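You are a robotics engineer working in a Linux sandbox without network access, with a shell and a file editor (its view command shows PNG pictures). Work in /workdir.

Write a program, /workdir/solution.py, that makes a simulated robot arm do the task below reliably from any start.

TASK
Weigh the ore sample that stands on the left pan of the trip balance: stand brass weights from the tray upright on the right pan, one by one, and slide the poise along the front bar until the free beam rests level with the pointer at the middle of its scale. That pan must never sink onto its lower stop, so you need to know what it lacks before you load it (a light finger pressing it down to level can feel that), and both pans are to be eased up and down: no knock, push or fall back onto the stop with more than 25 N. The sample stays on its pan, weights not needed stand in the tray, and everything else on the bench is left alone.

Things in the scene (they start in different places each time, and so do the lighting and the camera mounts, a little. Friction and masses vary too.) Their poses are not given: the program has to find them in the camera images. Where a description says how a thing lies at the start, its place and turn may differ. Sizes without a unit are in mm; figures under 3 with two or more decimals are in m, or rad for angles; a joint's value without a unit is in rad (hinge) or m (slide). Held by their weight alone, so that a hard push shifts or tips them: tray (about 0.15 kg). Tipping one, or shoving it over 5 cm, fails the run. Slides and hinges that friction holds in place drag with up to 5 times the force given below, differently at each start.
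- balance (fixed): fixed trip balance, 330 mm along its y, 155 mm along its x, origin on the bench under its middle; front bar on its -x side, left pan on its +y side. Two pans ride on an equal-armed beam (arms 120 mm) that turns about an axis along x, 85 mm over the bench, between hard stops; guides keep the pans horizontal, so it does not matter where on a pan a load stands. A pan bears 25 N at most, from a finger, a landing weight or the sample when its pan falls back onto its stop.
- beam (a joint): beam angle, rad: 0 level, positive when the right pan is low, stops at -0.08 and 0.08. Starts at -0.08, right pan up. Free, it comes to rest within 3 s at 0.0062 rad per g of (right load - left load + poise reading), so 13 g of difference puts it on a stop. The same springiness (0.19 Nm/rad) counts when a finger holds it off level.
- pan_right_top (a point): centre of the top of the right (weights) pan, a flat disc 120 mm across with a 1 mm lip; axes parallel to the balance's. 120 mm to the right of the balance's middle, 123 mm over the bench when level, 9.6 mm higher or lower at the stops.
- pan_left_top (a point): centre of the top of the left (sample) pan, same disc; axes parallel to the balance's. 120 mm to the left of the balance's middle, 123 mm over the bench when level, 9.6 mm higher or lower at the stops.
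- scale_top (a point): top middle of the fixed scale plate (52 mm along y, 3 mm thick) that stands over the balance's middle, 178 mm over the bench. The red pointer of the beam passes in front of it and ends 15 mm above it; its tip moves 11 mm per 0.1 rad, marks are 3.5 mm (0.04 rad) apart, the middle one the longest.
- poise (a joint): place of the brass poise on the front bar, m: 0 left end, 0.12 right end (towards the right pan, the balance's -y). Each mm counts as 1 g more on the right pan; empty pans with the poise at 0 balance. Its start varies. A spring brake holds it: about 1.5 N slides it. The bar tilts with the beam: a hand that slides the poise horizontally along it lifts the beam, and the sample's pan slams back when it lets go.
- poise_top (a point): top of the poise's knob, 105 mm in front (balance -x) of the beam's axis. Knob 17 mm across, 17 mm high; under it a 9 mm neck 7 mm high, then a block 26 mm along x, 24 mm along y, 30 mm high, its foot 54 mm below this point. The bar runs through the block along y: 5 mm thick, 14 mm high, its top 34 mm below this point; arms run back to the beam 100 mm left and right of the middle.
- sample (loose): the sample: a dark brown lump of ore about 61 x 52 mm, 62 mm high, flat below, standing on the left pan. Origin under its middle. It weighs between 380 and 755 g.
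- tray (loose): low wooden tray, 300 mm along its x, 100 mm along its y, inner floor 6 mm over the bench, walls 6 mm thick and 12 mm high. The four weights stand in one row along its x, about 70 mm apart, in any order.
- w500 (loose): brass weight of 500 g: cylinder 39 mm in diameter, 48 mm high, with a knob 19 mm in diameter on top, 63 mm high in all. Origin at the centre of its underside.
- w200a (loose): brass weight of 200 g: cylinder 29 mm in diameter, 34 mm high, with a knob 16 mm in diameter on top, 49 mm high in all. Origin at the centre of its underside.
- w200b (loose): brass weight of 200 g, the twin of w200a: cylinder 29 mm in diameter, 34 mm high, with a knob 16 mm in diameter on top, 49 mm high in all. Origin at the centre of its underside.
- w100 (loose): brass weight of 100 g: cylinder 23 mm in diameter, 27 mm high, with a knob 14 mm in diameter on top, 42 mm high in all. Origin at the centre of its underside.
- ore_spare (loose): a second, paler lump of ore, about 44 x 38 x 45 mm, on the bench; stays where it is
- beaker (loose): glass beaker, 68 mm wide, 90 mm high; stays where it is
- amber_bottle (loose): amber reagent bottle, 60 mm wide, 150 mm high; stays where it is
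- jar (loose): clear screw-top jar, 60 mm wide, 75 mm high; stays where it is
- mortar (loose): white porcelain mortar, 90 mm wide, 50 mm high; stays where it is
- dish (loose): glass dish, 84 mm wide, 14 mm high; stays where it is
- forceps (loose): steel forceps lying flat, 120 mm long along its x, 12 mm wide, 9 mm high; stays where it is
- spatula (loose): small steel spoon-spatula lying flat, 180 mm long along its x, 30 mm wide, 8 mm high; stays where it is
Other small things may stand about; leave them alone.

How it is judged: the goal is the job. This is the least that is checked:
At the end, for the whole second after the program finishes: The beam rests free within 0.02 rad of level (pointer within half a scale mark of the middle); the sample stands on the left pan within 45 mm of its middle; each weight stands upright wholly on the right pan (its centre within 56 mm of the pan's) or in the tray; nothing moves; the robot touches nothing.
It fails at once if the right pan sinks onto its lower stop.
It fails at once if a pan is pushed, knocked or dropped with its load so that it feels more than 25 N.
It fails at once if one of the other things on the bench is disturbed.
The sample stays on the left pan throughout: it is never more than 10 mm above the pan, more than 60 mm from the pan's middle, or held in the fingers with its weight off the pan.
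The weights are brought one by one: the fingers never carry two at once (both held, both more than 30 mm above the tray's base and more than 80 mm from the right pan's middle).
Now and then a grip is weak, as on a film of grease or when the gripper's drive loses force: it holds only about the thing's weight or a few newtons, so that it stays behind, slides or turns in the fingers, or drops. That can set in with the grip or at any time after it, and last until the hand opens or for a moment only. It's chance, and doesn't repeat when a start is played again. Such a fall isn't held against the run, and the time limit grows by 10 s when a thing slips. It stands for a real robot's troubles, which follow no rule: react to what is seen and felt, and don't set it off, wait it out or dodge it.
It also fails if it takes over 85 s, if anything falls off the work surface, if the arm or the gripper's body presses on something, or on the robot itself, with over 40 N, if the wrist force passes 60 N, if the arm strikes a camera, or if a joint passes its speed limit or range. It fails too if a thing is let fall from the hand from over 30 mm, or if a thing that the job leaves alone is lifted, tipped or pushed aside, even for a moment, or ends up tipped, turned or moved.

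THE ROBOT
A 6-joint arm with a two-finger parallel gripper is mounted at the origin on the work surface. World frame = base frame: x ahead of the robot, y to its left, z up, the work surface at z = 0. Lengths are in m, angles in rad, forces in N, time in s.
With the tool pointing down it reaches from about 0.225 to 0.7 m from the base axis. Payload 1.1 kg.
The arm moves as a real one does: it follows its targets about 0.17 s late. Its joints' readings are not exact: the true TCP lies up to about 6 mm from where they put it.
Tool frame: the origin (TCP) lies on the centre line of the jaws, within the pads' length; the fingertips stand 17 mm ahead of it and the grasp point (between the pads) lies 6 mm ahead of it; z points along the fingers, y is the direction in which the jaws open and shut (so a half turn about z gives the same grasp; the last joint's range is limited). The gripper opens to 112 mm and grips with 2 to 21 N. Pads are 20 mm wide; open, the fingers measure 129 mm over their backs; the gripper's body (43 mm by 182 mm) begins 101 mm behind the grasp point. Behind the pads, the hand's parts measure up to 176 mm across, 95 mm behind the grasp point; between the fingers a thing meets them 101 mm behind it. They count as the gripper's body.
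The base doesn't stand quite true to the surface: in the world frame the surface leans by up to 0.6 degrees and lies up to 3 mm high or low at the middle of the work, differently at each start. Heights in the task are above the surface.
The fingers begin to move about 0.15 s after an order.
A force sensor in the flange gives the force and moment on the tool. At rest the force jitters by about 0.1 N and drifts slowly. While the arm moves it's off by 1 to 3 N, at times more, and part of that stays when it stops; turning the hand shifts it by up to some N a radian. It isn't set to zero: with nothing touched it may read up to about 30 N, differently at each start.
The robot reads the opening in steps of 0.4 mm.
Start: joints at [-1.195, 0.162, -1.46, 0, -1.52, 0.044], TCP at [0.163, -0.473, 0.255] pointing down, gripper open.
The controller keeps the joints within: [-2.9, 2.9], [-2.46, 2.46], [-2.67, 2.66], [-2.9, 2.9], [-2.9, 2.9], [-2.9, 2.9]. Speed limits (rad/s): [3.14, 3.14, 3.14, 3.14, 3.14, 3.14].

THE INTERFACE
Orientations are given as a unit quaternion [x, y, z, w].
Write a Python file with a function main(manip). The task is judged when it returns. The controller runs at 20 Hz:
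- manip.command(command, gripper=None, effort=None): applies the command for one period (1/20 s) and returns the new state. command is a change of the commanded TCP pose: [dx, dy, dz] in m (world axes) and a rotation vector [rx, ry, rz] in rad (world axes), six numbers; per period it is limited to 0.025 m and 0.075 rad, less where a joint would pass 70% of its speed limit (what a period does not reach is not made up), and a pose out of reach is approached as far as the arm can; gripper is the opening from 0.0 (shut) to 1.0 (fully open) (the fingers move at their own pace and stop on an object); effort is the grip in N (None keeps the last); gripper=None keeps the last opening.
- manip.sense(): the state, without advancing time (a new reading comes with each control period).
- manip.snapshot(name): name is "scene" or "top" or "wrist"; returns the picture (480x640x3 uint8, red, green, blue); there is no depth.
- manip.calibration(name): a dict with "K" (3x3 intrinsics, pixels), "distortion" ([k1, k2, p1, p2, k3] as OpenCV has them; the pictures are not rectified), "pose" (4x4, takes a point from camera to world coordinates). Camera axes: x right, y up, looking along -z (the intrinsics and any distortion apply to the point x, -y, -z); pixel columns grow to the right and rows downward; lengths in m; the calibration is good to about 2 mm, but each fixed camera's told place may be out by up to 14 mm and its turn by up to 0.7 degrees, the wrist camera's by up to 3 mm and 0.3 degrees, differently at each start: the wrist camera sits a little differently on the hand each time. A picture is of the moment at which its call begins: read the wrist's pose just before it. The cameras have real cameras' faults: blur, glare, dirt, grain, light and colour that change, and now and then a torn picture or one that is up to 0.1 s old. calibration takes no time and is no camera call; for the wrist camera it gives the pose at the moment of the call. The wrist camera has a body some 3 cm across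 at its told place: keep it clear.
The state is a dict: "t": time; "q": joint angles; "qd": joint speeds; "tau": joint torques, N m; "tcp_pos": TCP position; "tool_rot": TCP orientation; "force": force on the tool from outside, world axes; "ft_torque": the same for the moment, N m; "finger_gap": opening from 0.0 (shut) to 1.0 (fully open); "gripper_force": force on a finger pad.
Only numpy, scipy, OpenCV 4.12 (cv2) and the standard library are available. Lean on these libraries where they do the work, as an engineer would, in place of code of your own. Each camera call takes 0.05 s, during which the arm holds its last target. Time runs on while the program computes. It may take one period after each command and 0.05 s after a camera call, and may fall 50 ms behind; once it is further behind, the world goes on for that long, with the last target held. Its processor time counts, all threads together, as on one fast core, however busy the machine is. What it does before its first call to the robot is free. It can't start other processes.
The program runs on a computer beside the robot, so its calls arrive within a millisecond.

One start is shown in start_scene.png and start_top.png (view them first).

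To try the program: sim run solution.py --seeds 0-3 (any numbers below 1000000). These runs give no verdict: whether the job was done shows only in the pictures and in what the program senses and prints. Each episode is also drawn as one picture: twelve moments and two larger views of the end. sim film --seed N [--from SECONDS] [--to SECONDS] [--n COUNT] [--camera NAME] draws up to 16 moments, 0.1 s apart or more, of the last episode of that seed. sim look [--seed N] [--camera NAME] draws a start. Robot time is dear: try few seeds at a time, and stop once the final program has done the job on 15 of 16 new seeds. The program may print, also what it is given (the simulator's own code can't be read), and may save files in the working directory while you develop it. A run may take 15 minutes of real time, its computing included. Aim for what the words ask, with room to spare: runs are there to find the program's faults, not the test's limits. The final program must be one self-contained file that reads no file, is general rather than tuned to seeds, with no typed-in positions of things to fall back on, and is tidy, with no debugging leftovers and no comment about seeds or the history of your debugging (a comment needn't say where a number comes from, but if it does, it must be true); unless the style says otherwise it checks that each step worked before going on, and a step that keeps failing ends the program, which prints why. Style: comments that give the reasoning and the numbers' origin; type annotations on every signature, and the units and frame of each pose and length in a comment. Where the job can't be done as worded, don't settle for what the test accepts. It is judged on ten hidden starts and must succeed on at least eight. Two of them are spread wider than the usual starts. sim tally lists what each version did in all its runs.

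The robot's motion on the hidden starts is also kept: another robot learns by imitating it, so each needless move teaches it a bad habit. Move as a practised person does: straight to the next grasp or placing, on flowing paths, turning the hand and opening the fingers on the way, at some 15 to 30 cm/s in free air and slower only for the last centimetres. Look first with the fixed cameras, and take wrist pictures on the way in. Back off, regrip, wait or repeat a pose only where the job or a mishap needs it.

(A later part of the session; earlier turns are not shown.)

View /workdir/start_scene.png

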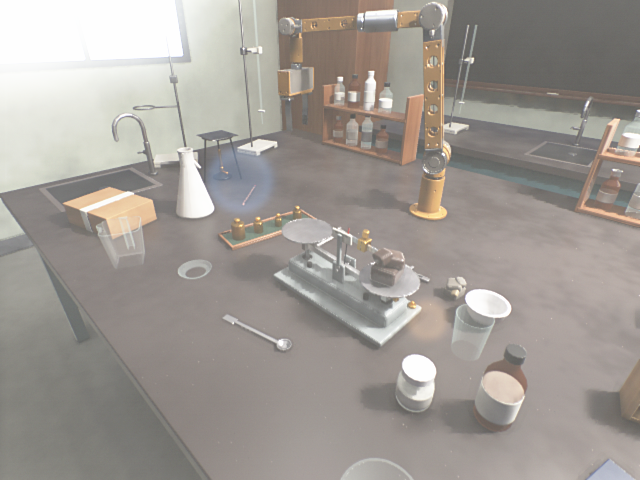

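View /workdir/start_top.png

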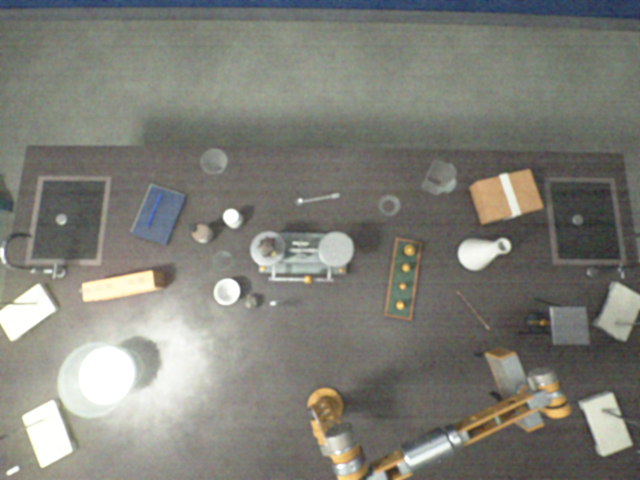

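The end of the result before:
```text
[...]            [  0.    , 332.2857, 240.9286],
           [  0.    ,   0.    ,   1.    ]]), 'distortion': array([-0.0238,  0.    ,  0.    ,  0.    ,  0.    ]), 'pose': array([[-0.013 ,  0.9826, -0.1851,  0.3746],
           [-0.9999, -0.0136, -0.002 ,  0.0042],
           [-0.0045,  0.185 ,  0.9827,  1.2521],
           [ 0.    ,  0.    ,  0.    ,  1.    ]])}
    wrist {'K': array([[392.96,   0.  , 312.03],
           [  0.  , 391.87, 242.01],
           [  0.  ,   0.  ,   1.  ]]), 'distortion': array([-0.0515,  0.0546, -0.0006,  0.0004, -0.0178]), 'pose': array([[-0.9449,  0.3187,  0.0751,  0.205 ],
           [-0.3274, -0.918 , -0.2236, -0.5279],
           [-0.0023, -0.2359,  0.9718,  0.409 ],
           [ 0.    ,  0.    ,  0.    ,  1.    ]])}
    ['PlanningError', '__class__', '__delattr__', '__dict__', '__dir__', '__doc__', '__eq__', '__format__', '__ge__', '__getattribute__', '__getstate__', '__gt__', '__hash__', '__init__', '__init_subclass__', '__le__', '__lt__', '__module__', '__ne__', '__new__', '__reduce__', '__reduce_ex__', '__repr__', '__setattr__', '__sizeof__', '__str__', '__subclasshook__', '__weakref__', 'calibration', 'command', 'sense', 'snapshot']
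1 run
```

```bash
cd /workdir; for s in 1 2 3 4 5 6; do sim look --seed $s --camera top; sim look --seed $s --camera scene; done; ls -la pics
```

View /workdir/p_wrist.png

```text
picture: /workdir/pics/look_1.png
picture: /workdir/pics/look_2.png
picture: /workdir/pics/look_3.png
picture: /workdir/pics/look_4.png
picture: /workdir/pics/look_5.png
picture: /workdir/pics/look_6.png
picture: /workdir/pics/look_7.png
picture: /workdir/pics/look_8.png
picture: /workdir/pics/look_9.png
picture: /workdir/pics/look_10.png
picture: /workdir/pics/look_11.png
picture: /workdir/pics/look_12.png
total 4672
drwxr-xr-x 2 agent agent   4096 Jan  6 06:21 .
drwxr-xr-x 3 agent agent   4096 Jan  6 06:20 ..
-rw-r--r-- 1 agent agent 318915 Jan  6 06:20 look_1.png
-rw-r--r-- 1 agent agent 693825 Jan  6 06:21 look_10.png
-rw-r--r-- 1 agent agent 351752 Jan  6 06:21 look_11.png
-rw-r--r-- 1 agent agent 587456 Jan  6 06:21 look_12.png
-rw-r--r-- 1 agent agent 391632 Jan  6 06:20 look_2.png
-rw-r--r-- 1 agent agent 375798 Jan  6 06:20 look_3.png
-rw-r--r-- 1 agent agent 367666 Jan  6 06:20 look_4.png
-rw-r--r-- 1 agent agent 325667 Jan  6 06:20 look_5.png
-rw-r--r-- 1 agent agent 366081 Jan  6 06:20 look_6.png
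-rw-r--r-- 1 agent agent 321160 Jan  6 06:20 look_7.png
-rw-r--r-- 1 agent agent 341637 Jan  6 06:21 look_8.png
-rw-r--r-- 1 agent agent 314455 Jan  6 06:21 look_9.png
```

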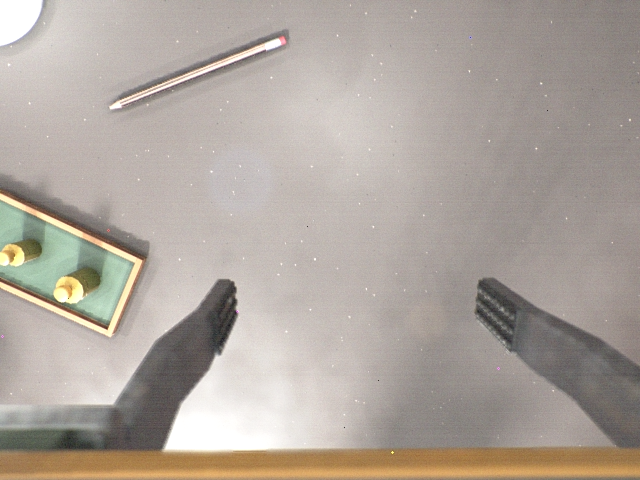

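```bash
cd /workdir; python3 -c "
import cv2,numpy as np
I=[cv2.imread(f'pics/look_{i}.png') for i in range(1,13)]
print([i.shape for i in I])
I=[cv2.resize(i,(640,480)) for i in I]
cv2.imwrite('a.png',np.vstack([np.hstack(I[0:6:2]),np.hstack(I[6::2])]))
cv2.imwrite('b.png',np.vstack([np.hstack(I[1:6:2]),np.hstack(I[7::2])]))"
```

View /workdir/a.png

View /workdir/b.png

```text
[(480, 640, 3), (480, 640, 3), (480, 640, 3), (480, 640, 3), (480, 640, 3), (480, 640, 3), (480, 640, 3), (480, 640, 3), (480, 640, 3), (480, 640, 3), (480, 640, 3), (480, 640, 3)]
```

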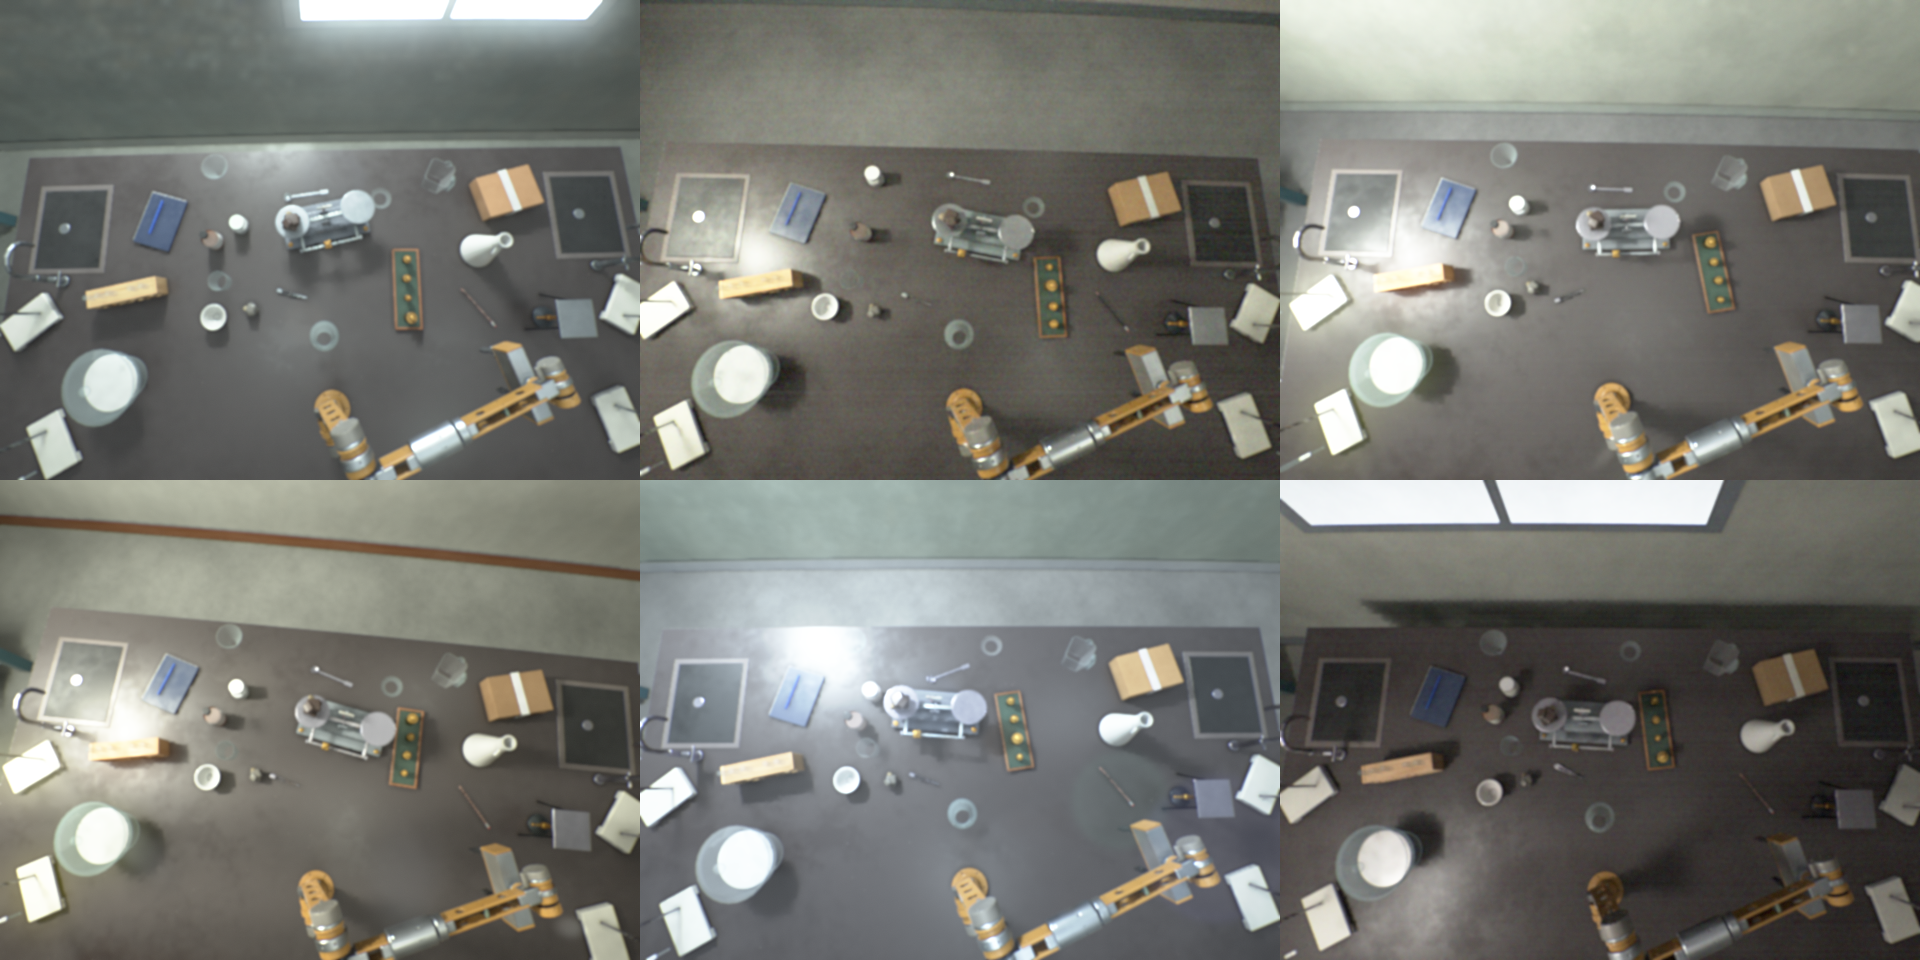

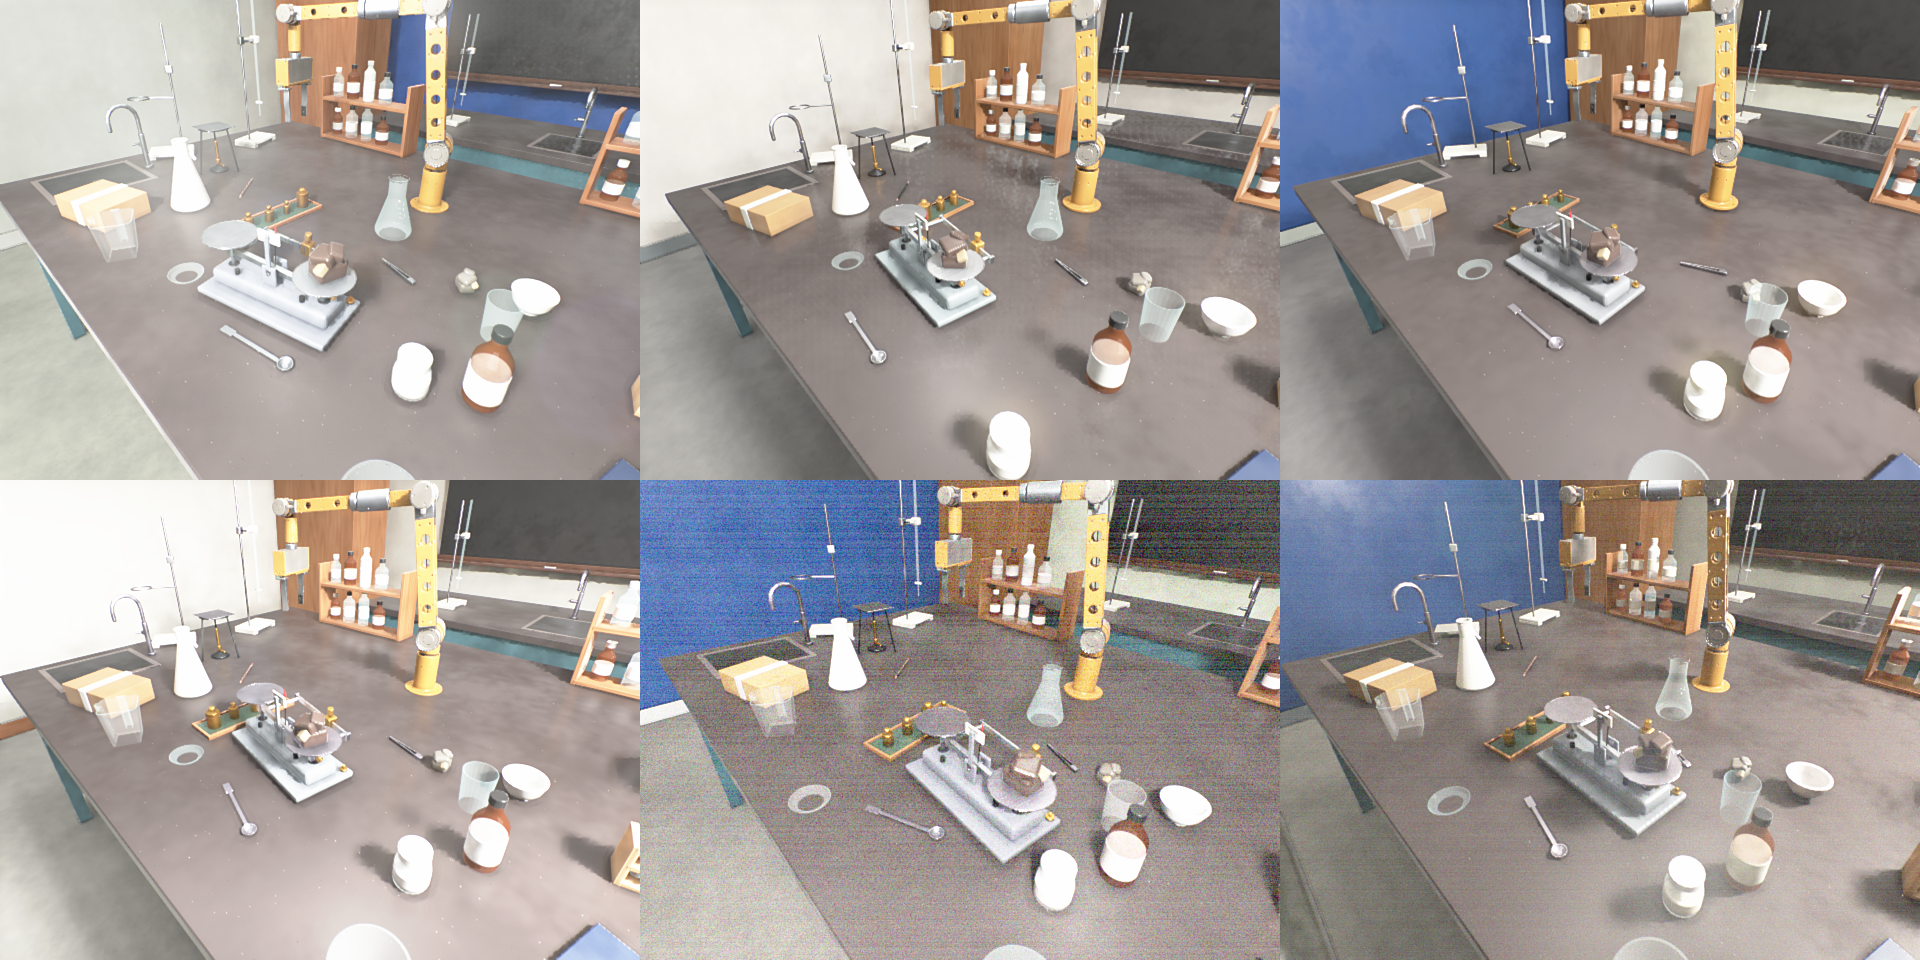

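```bash
cd /workdir; mkdir -p d; cat > lib.py <<'E'
import numpy as np, cv2, pickle
from scipy.spatial.transform import Rotation as Rot
def down(yaw,pitch=0): return Rot.from_euler('z',yaw)*Rot.from_euler('y',-pitch)*Rot.from_euler('x',np.pi)
class A:
    def __init__(s,m):
        s.m=m; s.s=m.sense(); s.p=s.s['tcp_pos'].copy(); s.R=Rot.from_quat(s.s['tool_rot']); s.log=[]; s.pics={}; s.tag=''
    def step(s,p=None,R=None,g=None,e=None):
        p=s.p if p is None else p; R=s.R if R is None else R
        s.s=s.m.command(np.r_[p-s.p,(R*s.R.inv()).as_rotvec()],g,e); s.p=np.array(p); s.R=R
        s.log.append(dict(s.s,cmd=s.p.copy(),tag=s.tag))
    def move(s,p,R=None,v=.2,g=None,lin=False):
        p=np.array(p,float);p0=s.p.copy();R0=s.R;R=R0 if R is None else R;rv=(R*R0.inv()).as_rotvec()
        n=int(np.ceil(max(np.linalg.norm(p-p0)/v,np.linalg.norm(rv)/.7,.05)*20))
        for i in range(1,n+1):
            u=i/n; u=u if lin else u*u*(3-2*u)
            s.step(p0+u*(p-p0),Rot.from_rotvec(u*rv)*R0,g)
    def wait(s,t,g=None,e=None):
        for i in range(round(t*20)): s.step(g=g,e=e)
    def pic(s,name,cam='wrist'):
        c=s.m.calibration(cam); st=s.m.sense(); im=s.m.snapshot(cam); s.pics[name]=(im,c,st); return im,c
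    def save(s,f): pickle.dump((s.log,s.pics),open(f,'wb'))
def back(c,uv,z):
    n=cv2.undistortPoints(np.array(uv,float).reshape(-1,1,2),c['K'],c['distortion']).reshape(-1,2)
    d=np.c_[n[:,0],-n[:,1],-np.ones(len(n))]@c['pose'][:3,:3].T; o=c['pose'][:3,3]
    return o+d*((z-o[2])/d[:,2])[:,None]
E
cat > e1.py <<'E'
exec(open('/workdir/lib.py').read())
def main(m):
    a=A(m); im,c=a.pic('top','top'); a.pic('scene','scene')
    L,Rr=back(c,[(267,248),(336,248)],.123); T=back(c,[(403,278)],.01)[0]; print(L,Rr,T)
    a.wait(2); a.pic('start')
    a.move(T+[-.04,0,.2],down(0)); a.wait(.6); a.pic('tray0')
    a.move(T+[0,0.03,.15],down(-1.57)); a.wait(.6); a.pic('tray1')
    a.move(T+[0,0,.25],down(-.8),g=0);
    C=(L+Rr)/2
    a.move(C+[-.06,-.06,.17],down(0),g=0); a.wait(.6); a.pic('bal0')
    a.move(Rr+[0,0,.06],down(0),g=0); a.wait(2); a.pic('pan')
    for v in (.002,.005,.01,.03):
        for sg in (-1,1):
            a.tag=f'v{v}';a.move(a.p+[0,0,sg*.006],v=v,lin=True);a.tag='';a.wait(2)
    a.move(Rr+[0,0,.12]);
    a.move(C+[-.105,0,.12],down(0),g=.4); a.wait(.6); a.pic('poise0')
    a.move(C+[-.105,0,.06],down(0)); a.wait(.6); a.pic('poise1')
    a.move(C+[-.2,0,.08],down(0,.7)); a.wait(.6); a.pic('front')
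    a.move(C+[-.15,0,.08],down(-1.57)); a.wait(.6); a.pic('side')
    a.move(C+[-.105,0,.06],down(-1.57)); a.wait(.6); a.pic('side2')
    a.save('d/e1.pkl')
E
sim run e1.py --seeds 0; python3 -c "
import pickle,cv2,numpy as np
l,p=pickle.load(open('d/e1.pkl','rb'))
for k in p: cv2.imwrite(f'd/{k}.png',p[k][0][...,::-1])
I=[p[k][0][...,::-1] for k in list(p)[2:]][1:]
cv2.imwrite('a.png',np.vstack([np.hstack(I[0:3]),np.hstack(I[3:6]),np.hstack(I[6:9])]))
import matplotlib"
```

View /workdir/a.png

```text
seed 0: ran (49.7 s)
  peaks (forces smoothed over 0.04 s; joint_speed as a share of its limit): {'wrist_N': 1.61, 'joint_speed': 0.36}
  printed:
    [0.56514637 0.20563306 0.123     ] [ 0.56189897 -0.03227753  0.123     ] [ 0.4638553  -0.28350158  0.01      ]
seed 0 drawn, picture: /workdir/pics/film_2_0.png
1 run
Traceback (most recent call last):
  File "<string>", line 7, in <module>
    import matplotlib
ModuleNotFoundError: No module named 'matplotlib'
```

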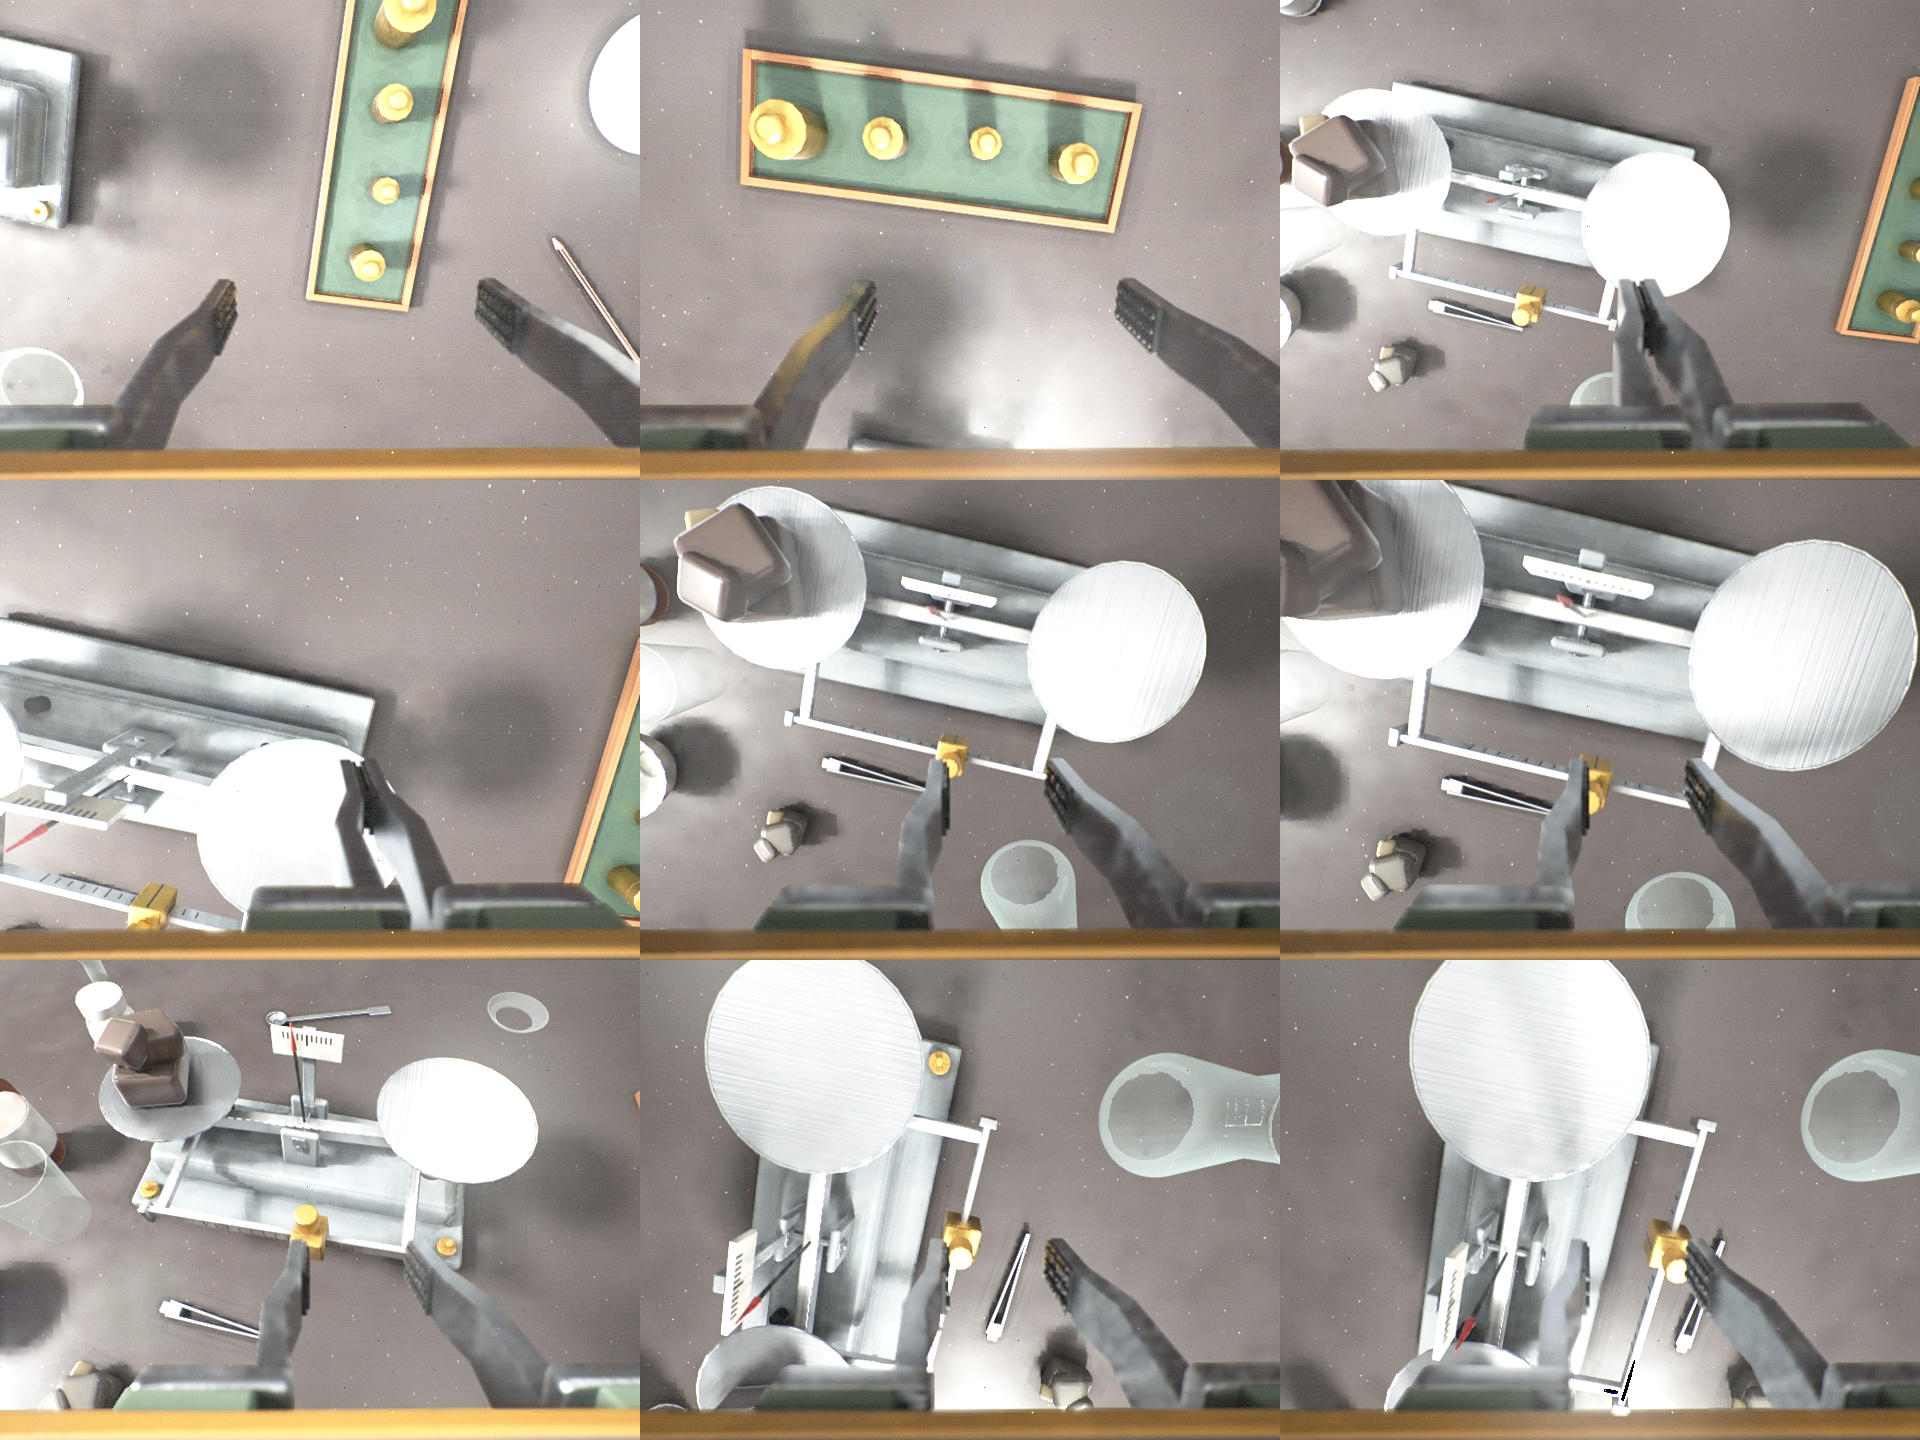

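```bash
cd /workdir; cat > plot.py <<'E'
import cv2,numpy as np
def plot(t,rows,f='a.png',W=1800,H=220):
    out=[]
    for name,Y in rows:
        Y=np.asarray(Y,float).reshape(len(t),-1); im=np.full((H,W,3),255,np.uint8); lo,hi=np.nanmin(Y),np.nanmax(Y)+1e-9
        X=70+(t-t[0])/(t[-1]-t[0])*(W-80)
        for s in range(int(t[0])+1,int(t[-1])+1):
            x=int(np.interp(s,t,X)); cv2.line(im,(x,0),(x,H),(230,)*3); cv2.putText(im,str(s),(x,H-2),0,.35,(0,0,0))
        for v in np.linspace(lo,hi,6):
            y=int(H-15-(v-lo)/(hi-lo)*(H-30)); cv2.line(im,(70,y),(W,y),(230,)*3); cv2.putText(im,f'{v:.3f}',(0,y),0,.4,(0,0,0))
        for k in range(Y.shape[1]):
            cv2.polylines(im,[np.c_[X,H-15-(Y[:,k]-lo)/(hi-lo)*(H-30)].astype(np.int32)],0,[(0,0,255),(0,160,0),(255,0,0),(0,0,0),(200,0,200),(0,180,180)][k])
        cv2.putText(im,name,(80,14),0,.5,(0,0,0)); out.append(im)
    cv2.imwrite(f,np.vstack(out))
E
python3 -c "
import pickle,cv2,numpy as np
from plot import plot
l,p=pickle.load(open('d/e1.pkl','rb'))
g=lambda k:np.array([s[k] for s in l])
t=g('t');F=g('force');P=g('tcp_pos');Q=g('ft_torque')
plot(t,[('fx',F[:,0]),('fy',F[:,1]),('fz',F[:,2]),('T',Q-Q[0]),('z',P[:,2]),('err',np.clip((P-g('cmd'))*1e3,-5,5)),('qd',g('qd'))])
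print(F[:40].std(0),Q[:40].std(0),g('tau')[10:40].std(0))
c=lambda k,x,y,w,h,s:cv2.resize(p[k][0][y:y+h,x:x+w,::-1],None,fx=s,fy=s,interpolation=cv2.INTER_CUBIC)
cv2.imwrite('b.png',np.vstack([np.hstack([c('front',220,40,200,150,4),c('front',220,200,200,150,4)]),np.hstack([c('poise1',220,40,200,150,4),c('tray0',280,0,200,150,4)]),np.hstack([c('scene',200,150,200,150,4),c('top',240,180,200,150,4)])]))
"
```

View /workdir/a.png

View /workdir/b.png

```text
[0.23281507 0.23012126 0.179291  ] [0.01227078 0.00983017 0.00833364] [0.06458261 0.06190553 0.04790656 0.06507785 0.05782808 0.04765221]
```

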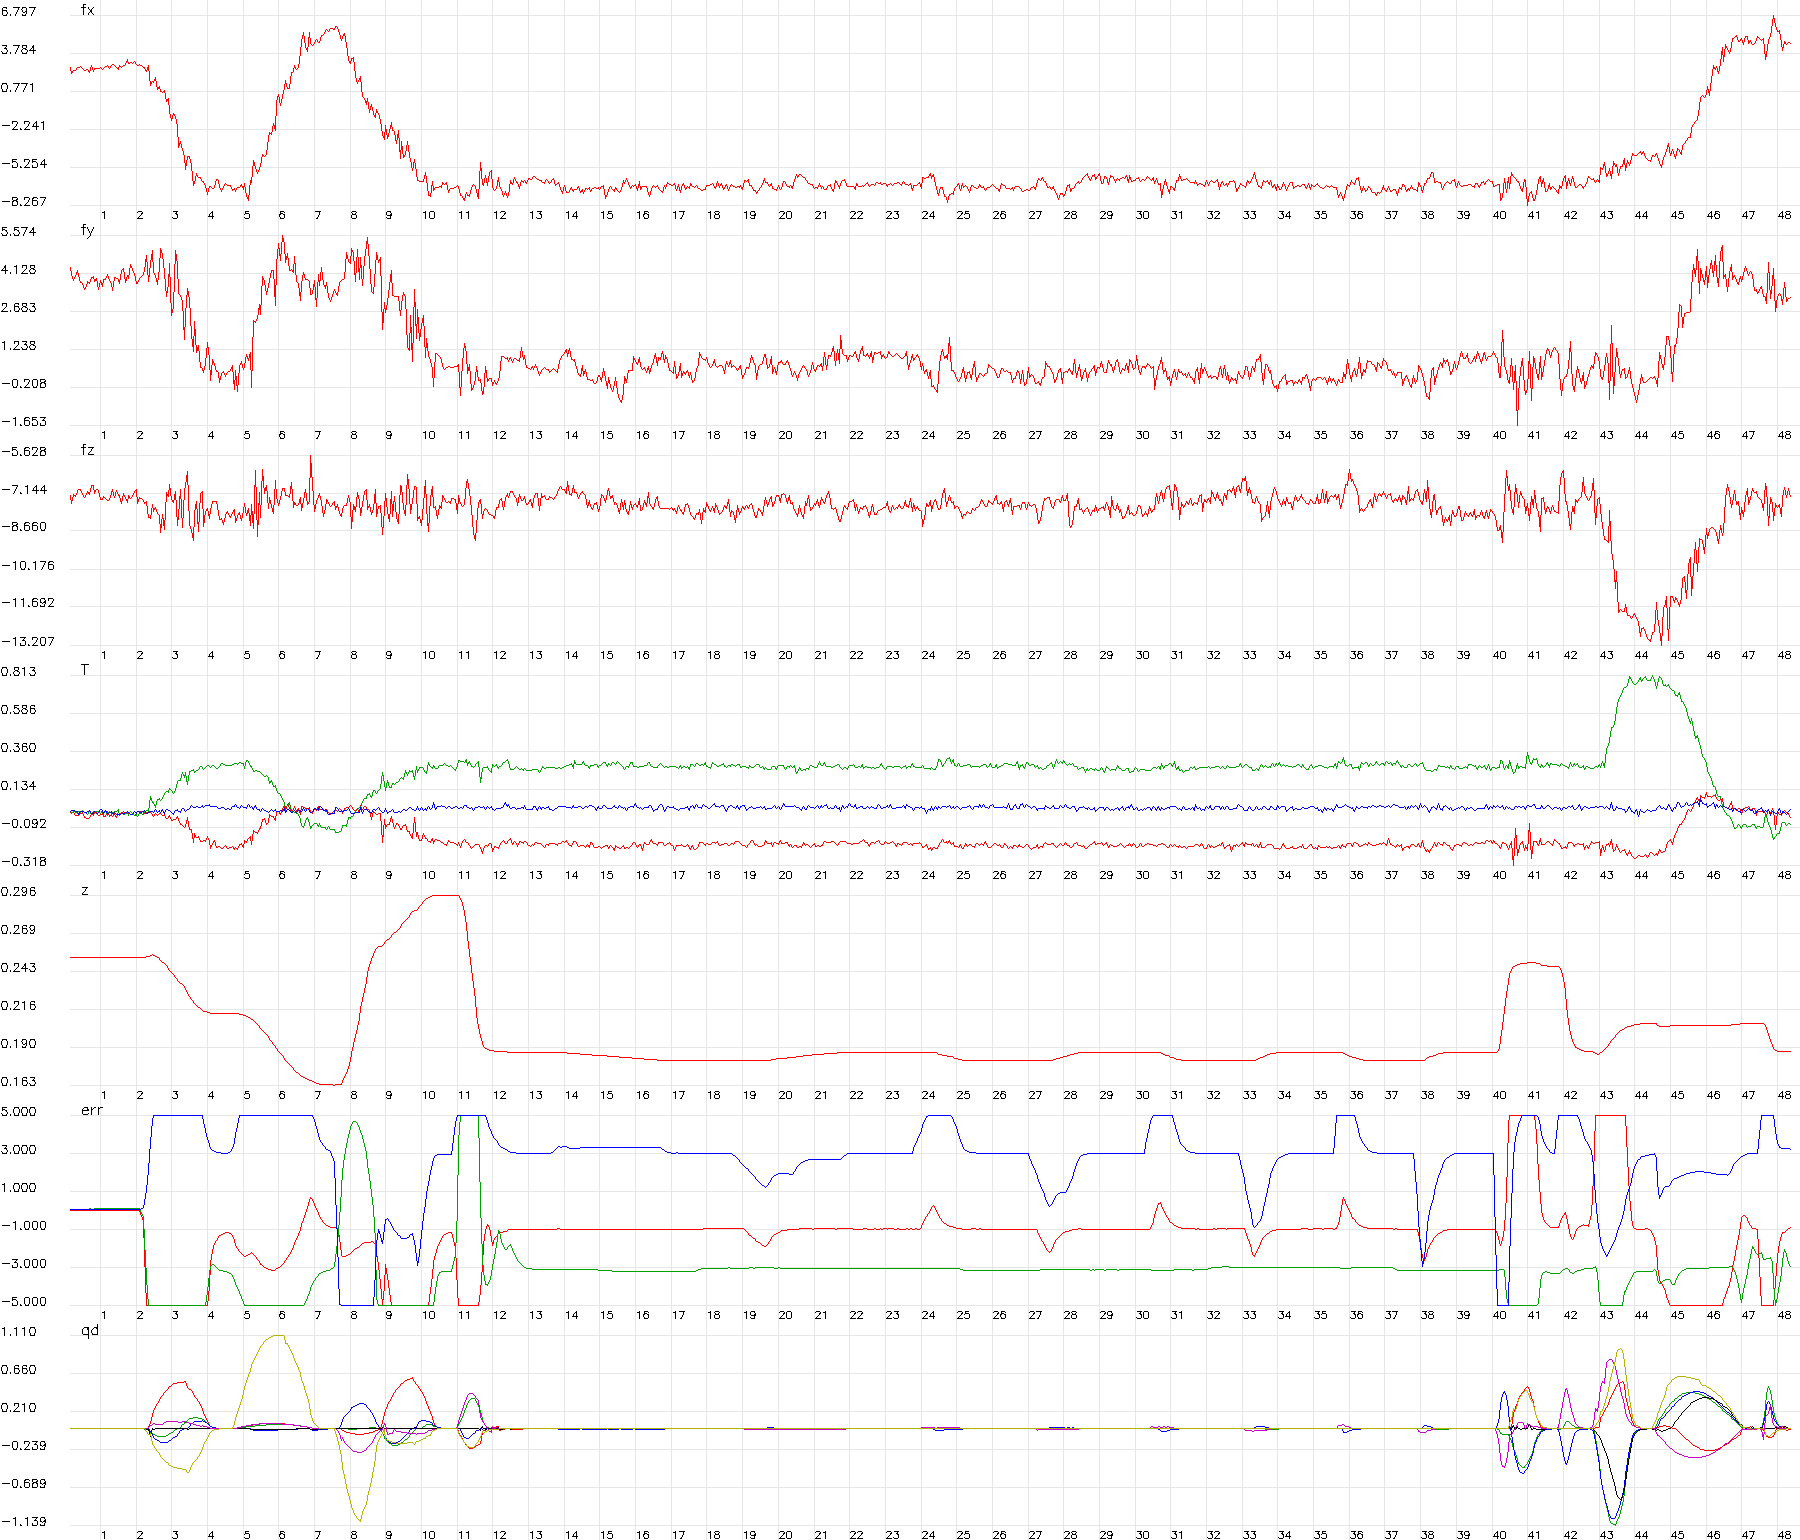

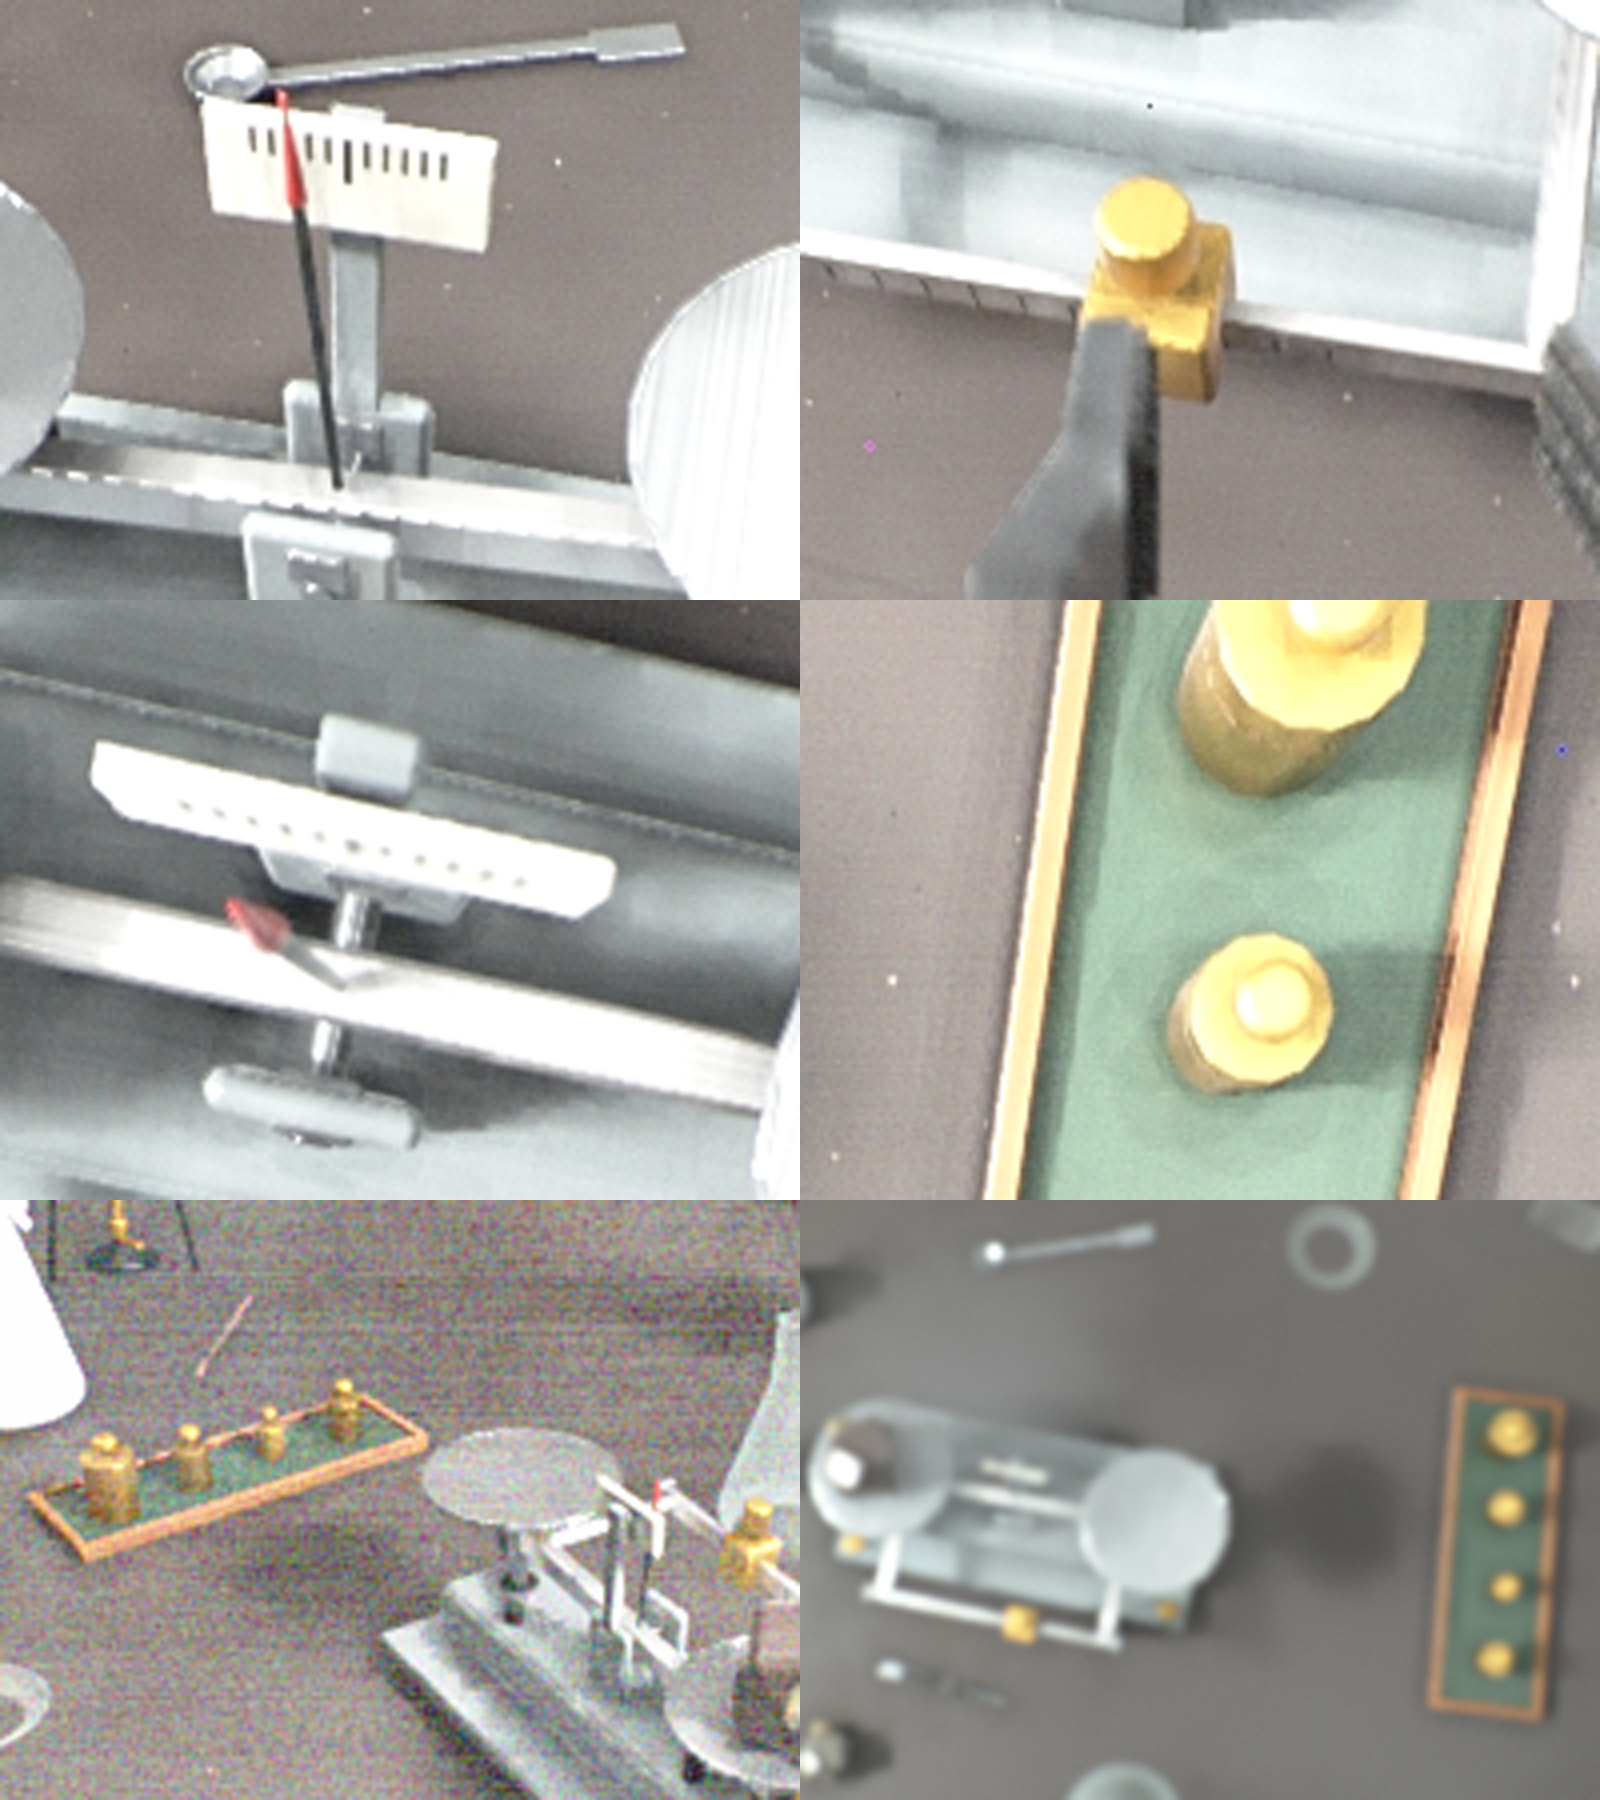

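```bash
cd /workdir; python3 -c "
import pickle,cv2,numpy as np
from plot import plot
l,p=pickle.load(open('d/e1.pkl','rb'))
l=[s for s in l if 12.5<s['t']<40]
g=lambda k:np.array([s[k] for s in l])
t=g('t');F=g('force');P=g('tcp_pos');Q=g('ft_torque');T=g('tau')
plot(t,[('fz',F[:,2]),('t2',T[:,1]),('t3',T[:,2]),('t5',T[:,4]),('My',Q[:,1]),('z',P[:,2]),('gf',g('gripper_force'))])
for nm,x in (('fz',F[:,2]),('fx',F[:,0]),('t2',T[:,1]),('t3',T[:,2]),('My',Q[:,1])):
  print(nm,[round(np.sqrt(np.mean((x[k:]-x[:-k])**2)/2),3) for k in (1,2,3,5,10,20,40,80)])
print(l[0]['q'])
"
```

View /workdir/a.png

```text
fz [np.float64(0.213), np.float64(0.232), np.float64(0.246), np.float64(0.273), np.float64(0.308), np.float64(0.313), np.float64(0.321), np.float64(0.35)]
fx [np.float64(0.225), np.float64(0.254), np.float64(0.276), np.float64(0.321), np.float64(0.362), np.float64(0.349), np.float64(0.384), np.float64(0.42)]
t2 [np.float64(0.116), np.float64(0.206), np.float64(0.297), np.float64(0.473), np.float64(0.85), np.float64(1.398), np.float64(2.154), np.float64(2.185)]
t3 [np.float64(0.104), np.float64(0.177), np.float64(0.244), np.float64(0.358), np.float64(0.572), np.float64(0.867), np.float64(1.292), np.float64(1.334)]
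My [np.float64(0.01), np.float64(0.01), np.float64(0.011), np.float64(0.012), np.float64(0.013), np.float64(0.014), np.float64(0.014), np.float64(0.016)]
[-0.02106408  0.33778978 -1.40495375 -0.00208676 -1.39075908 -0.02002135]
```

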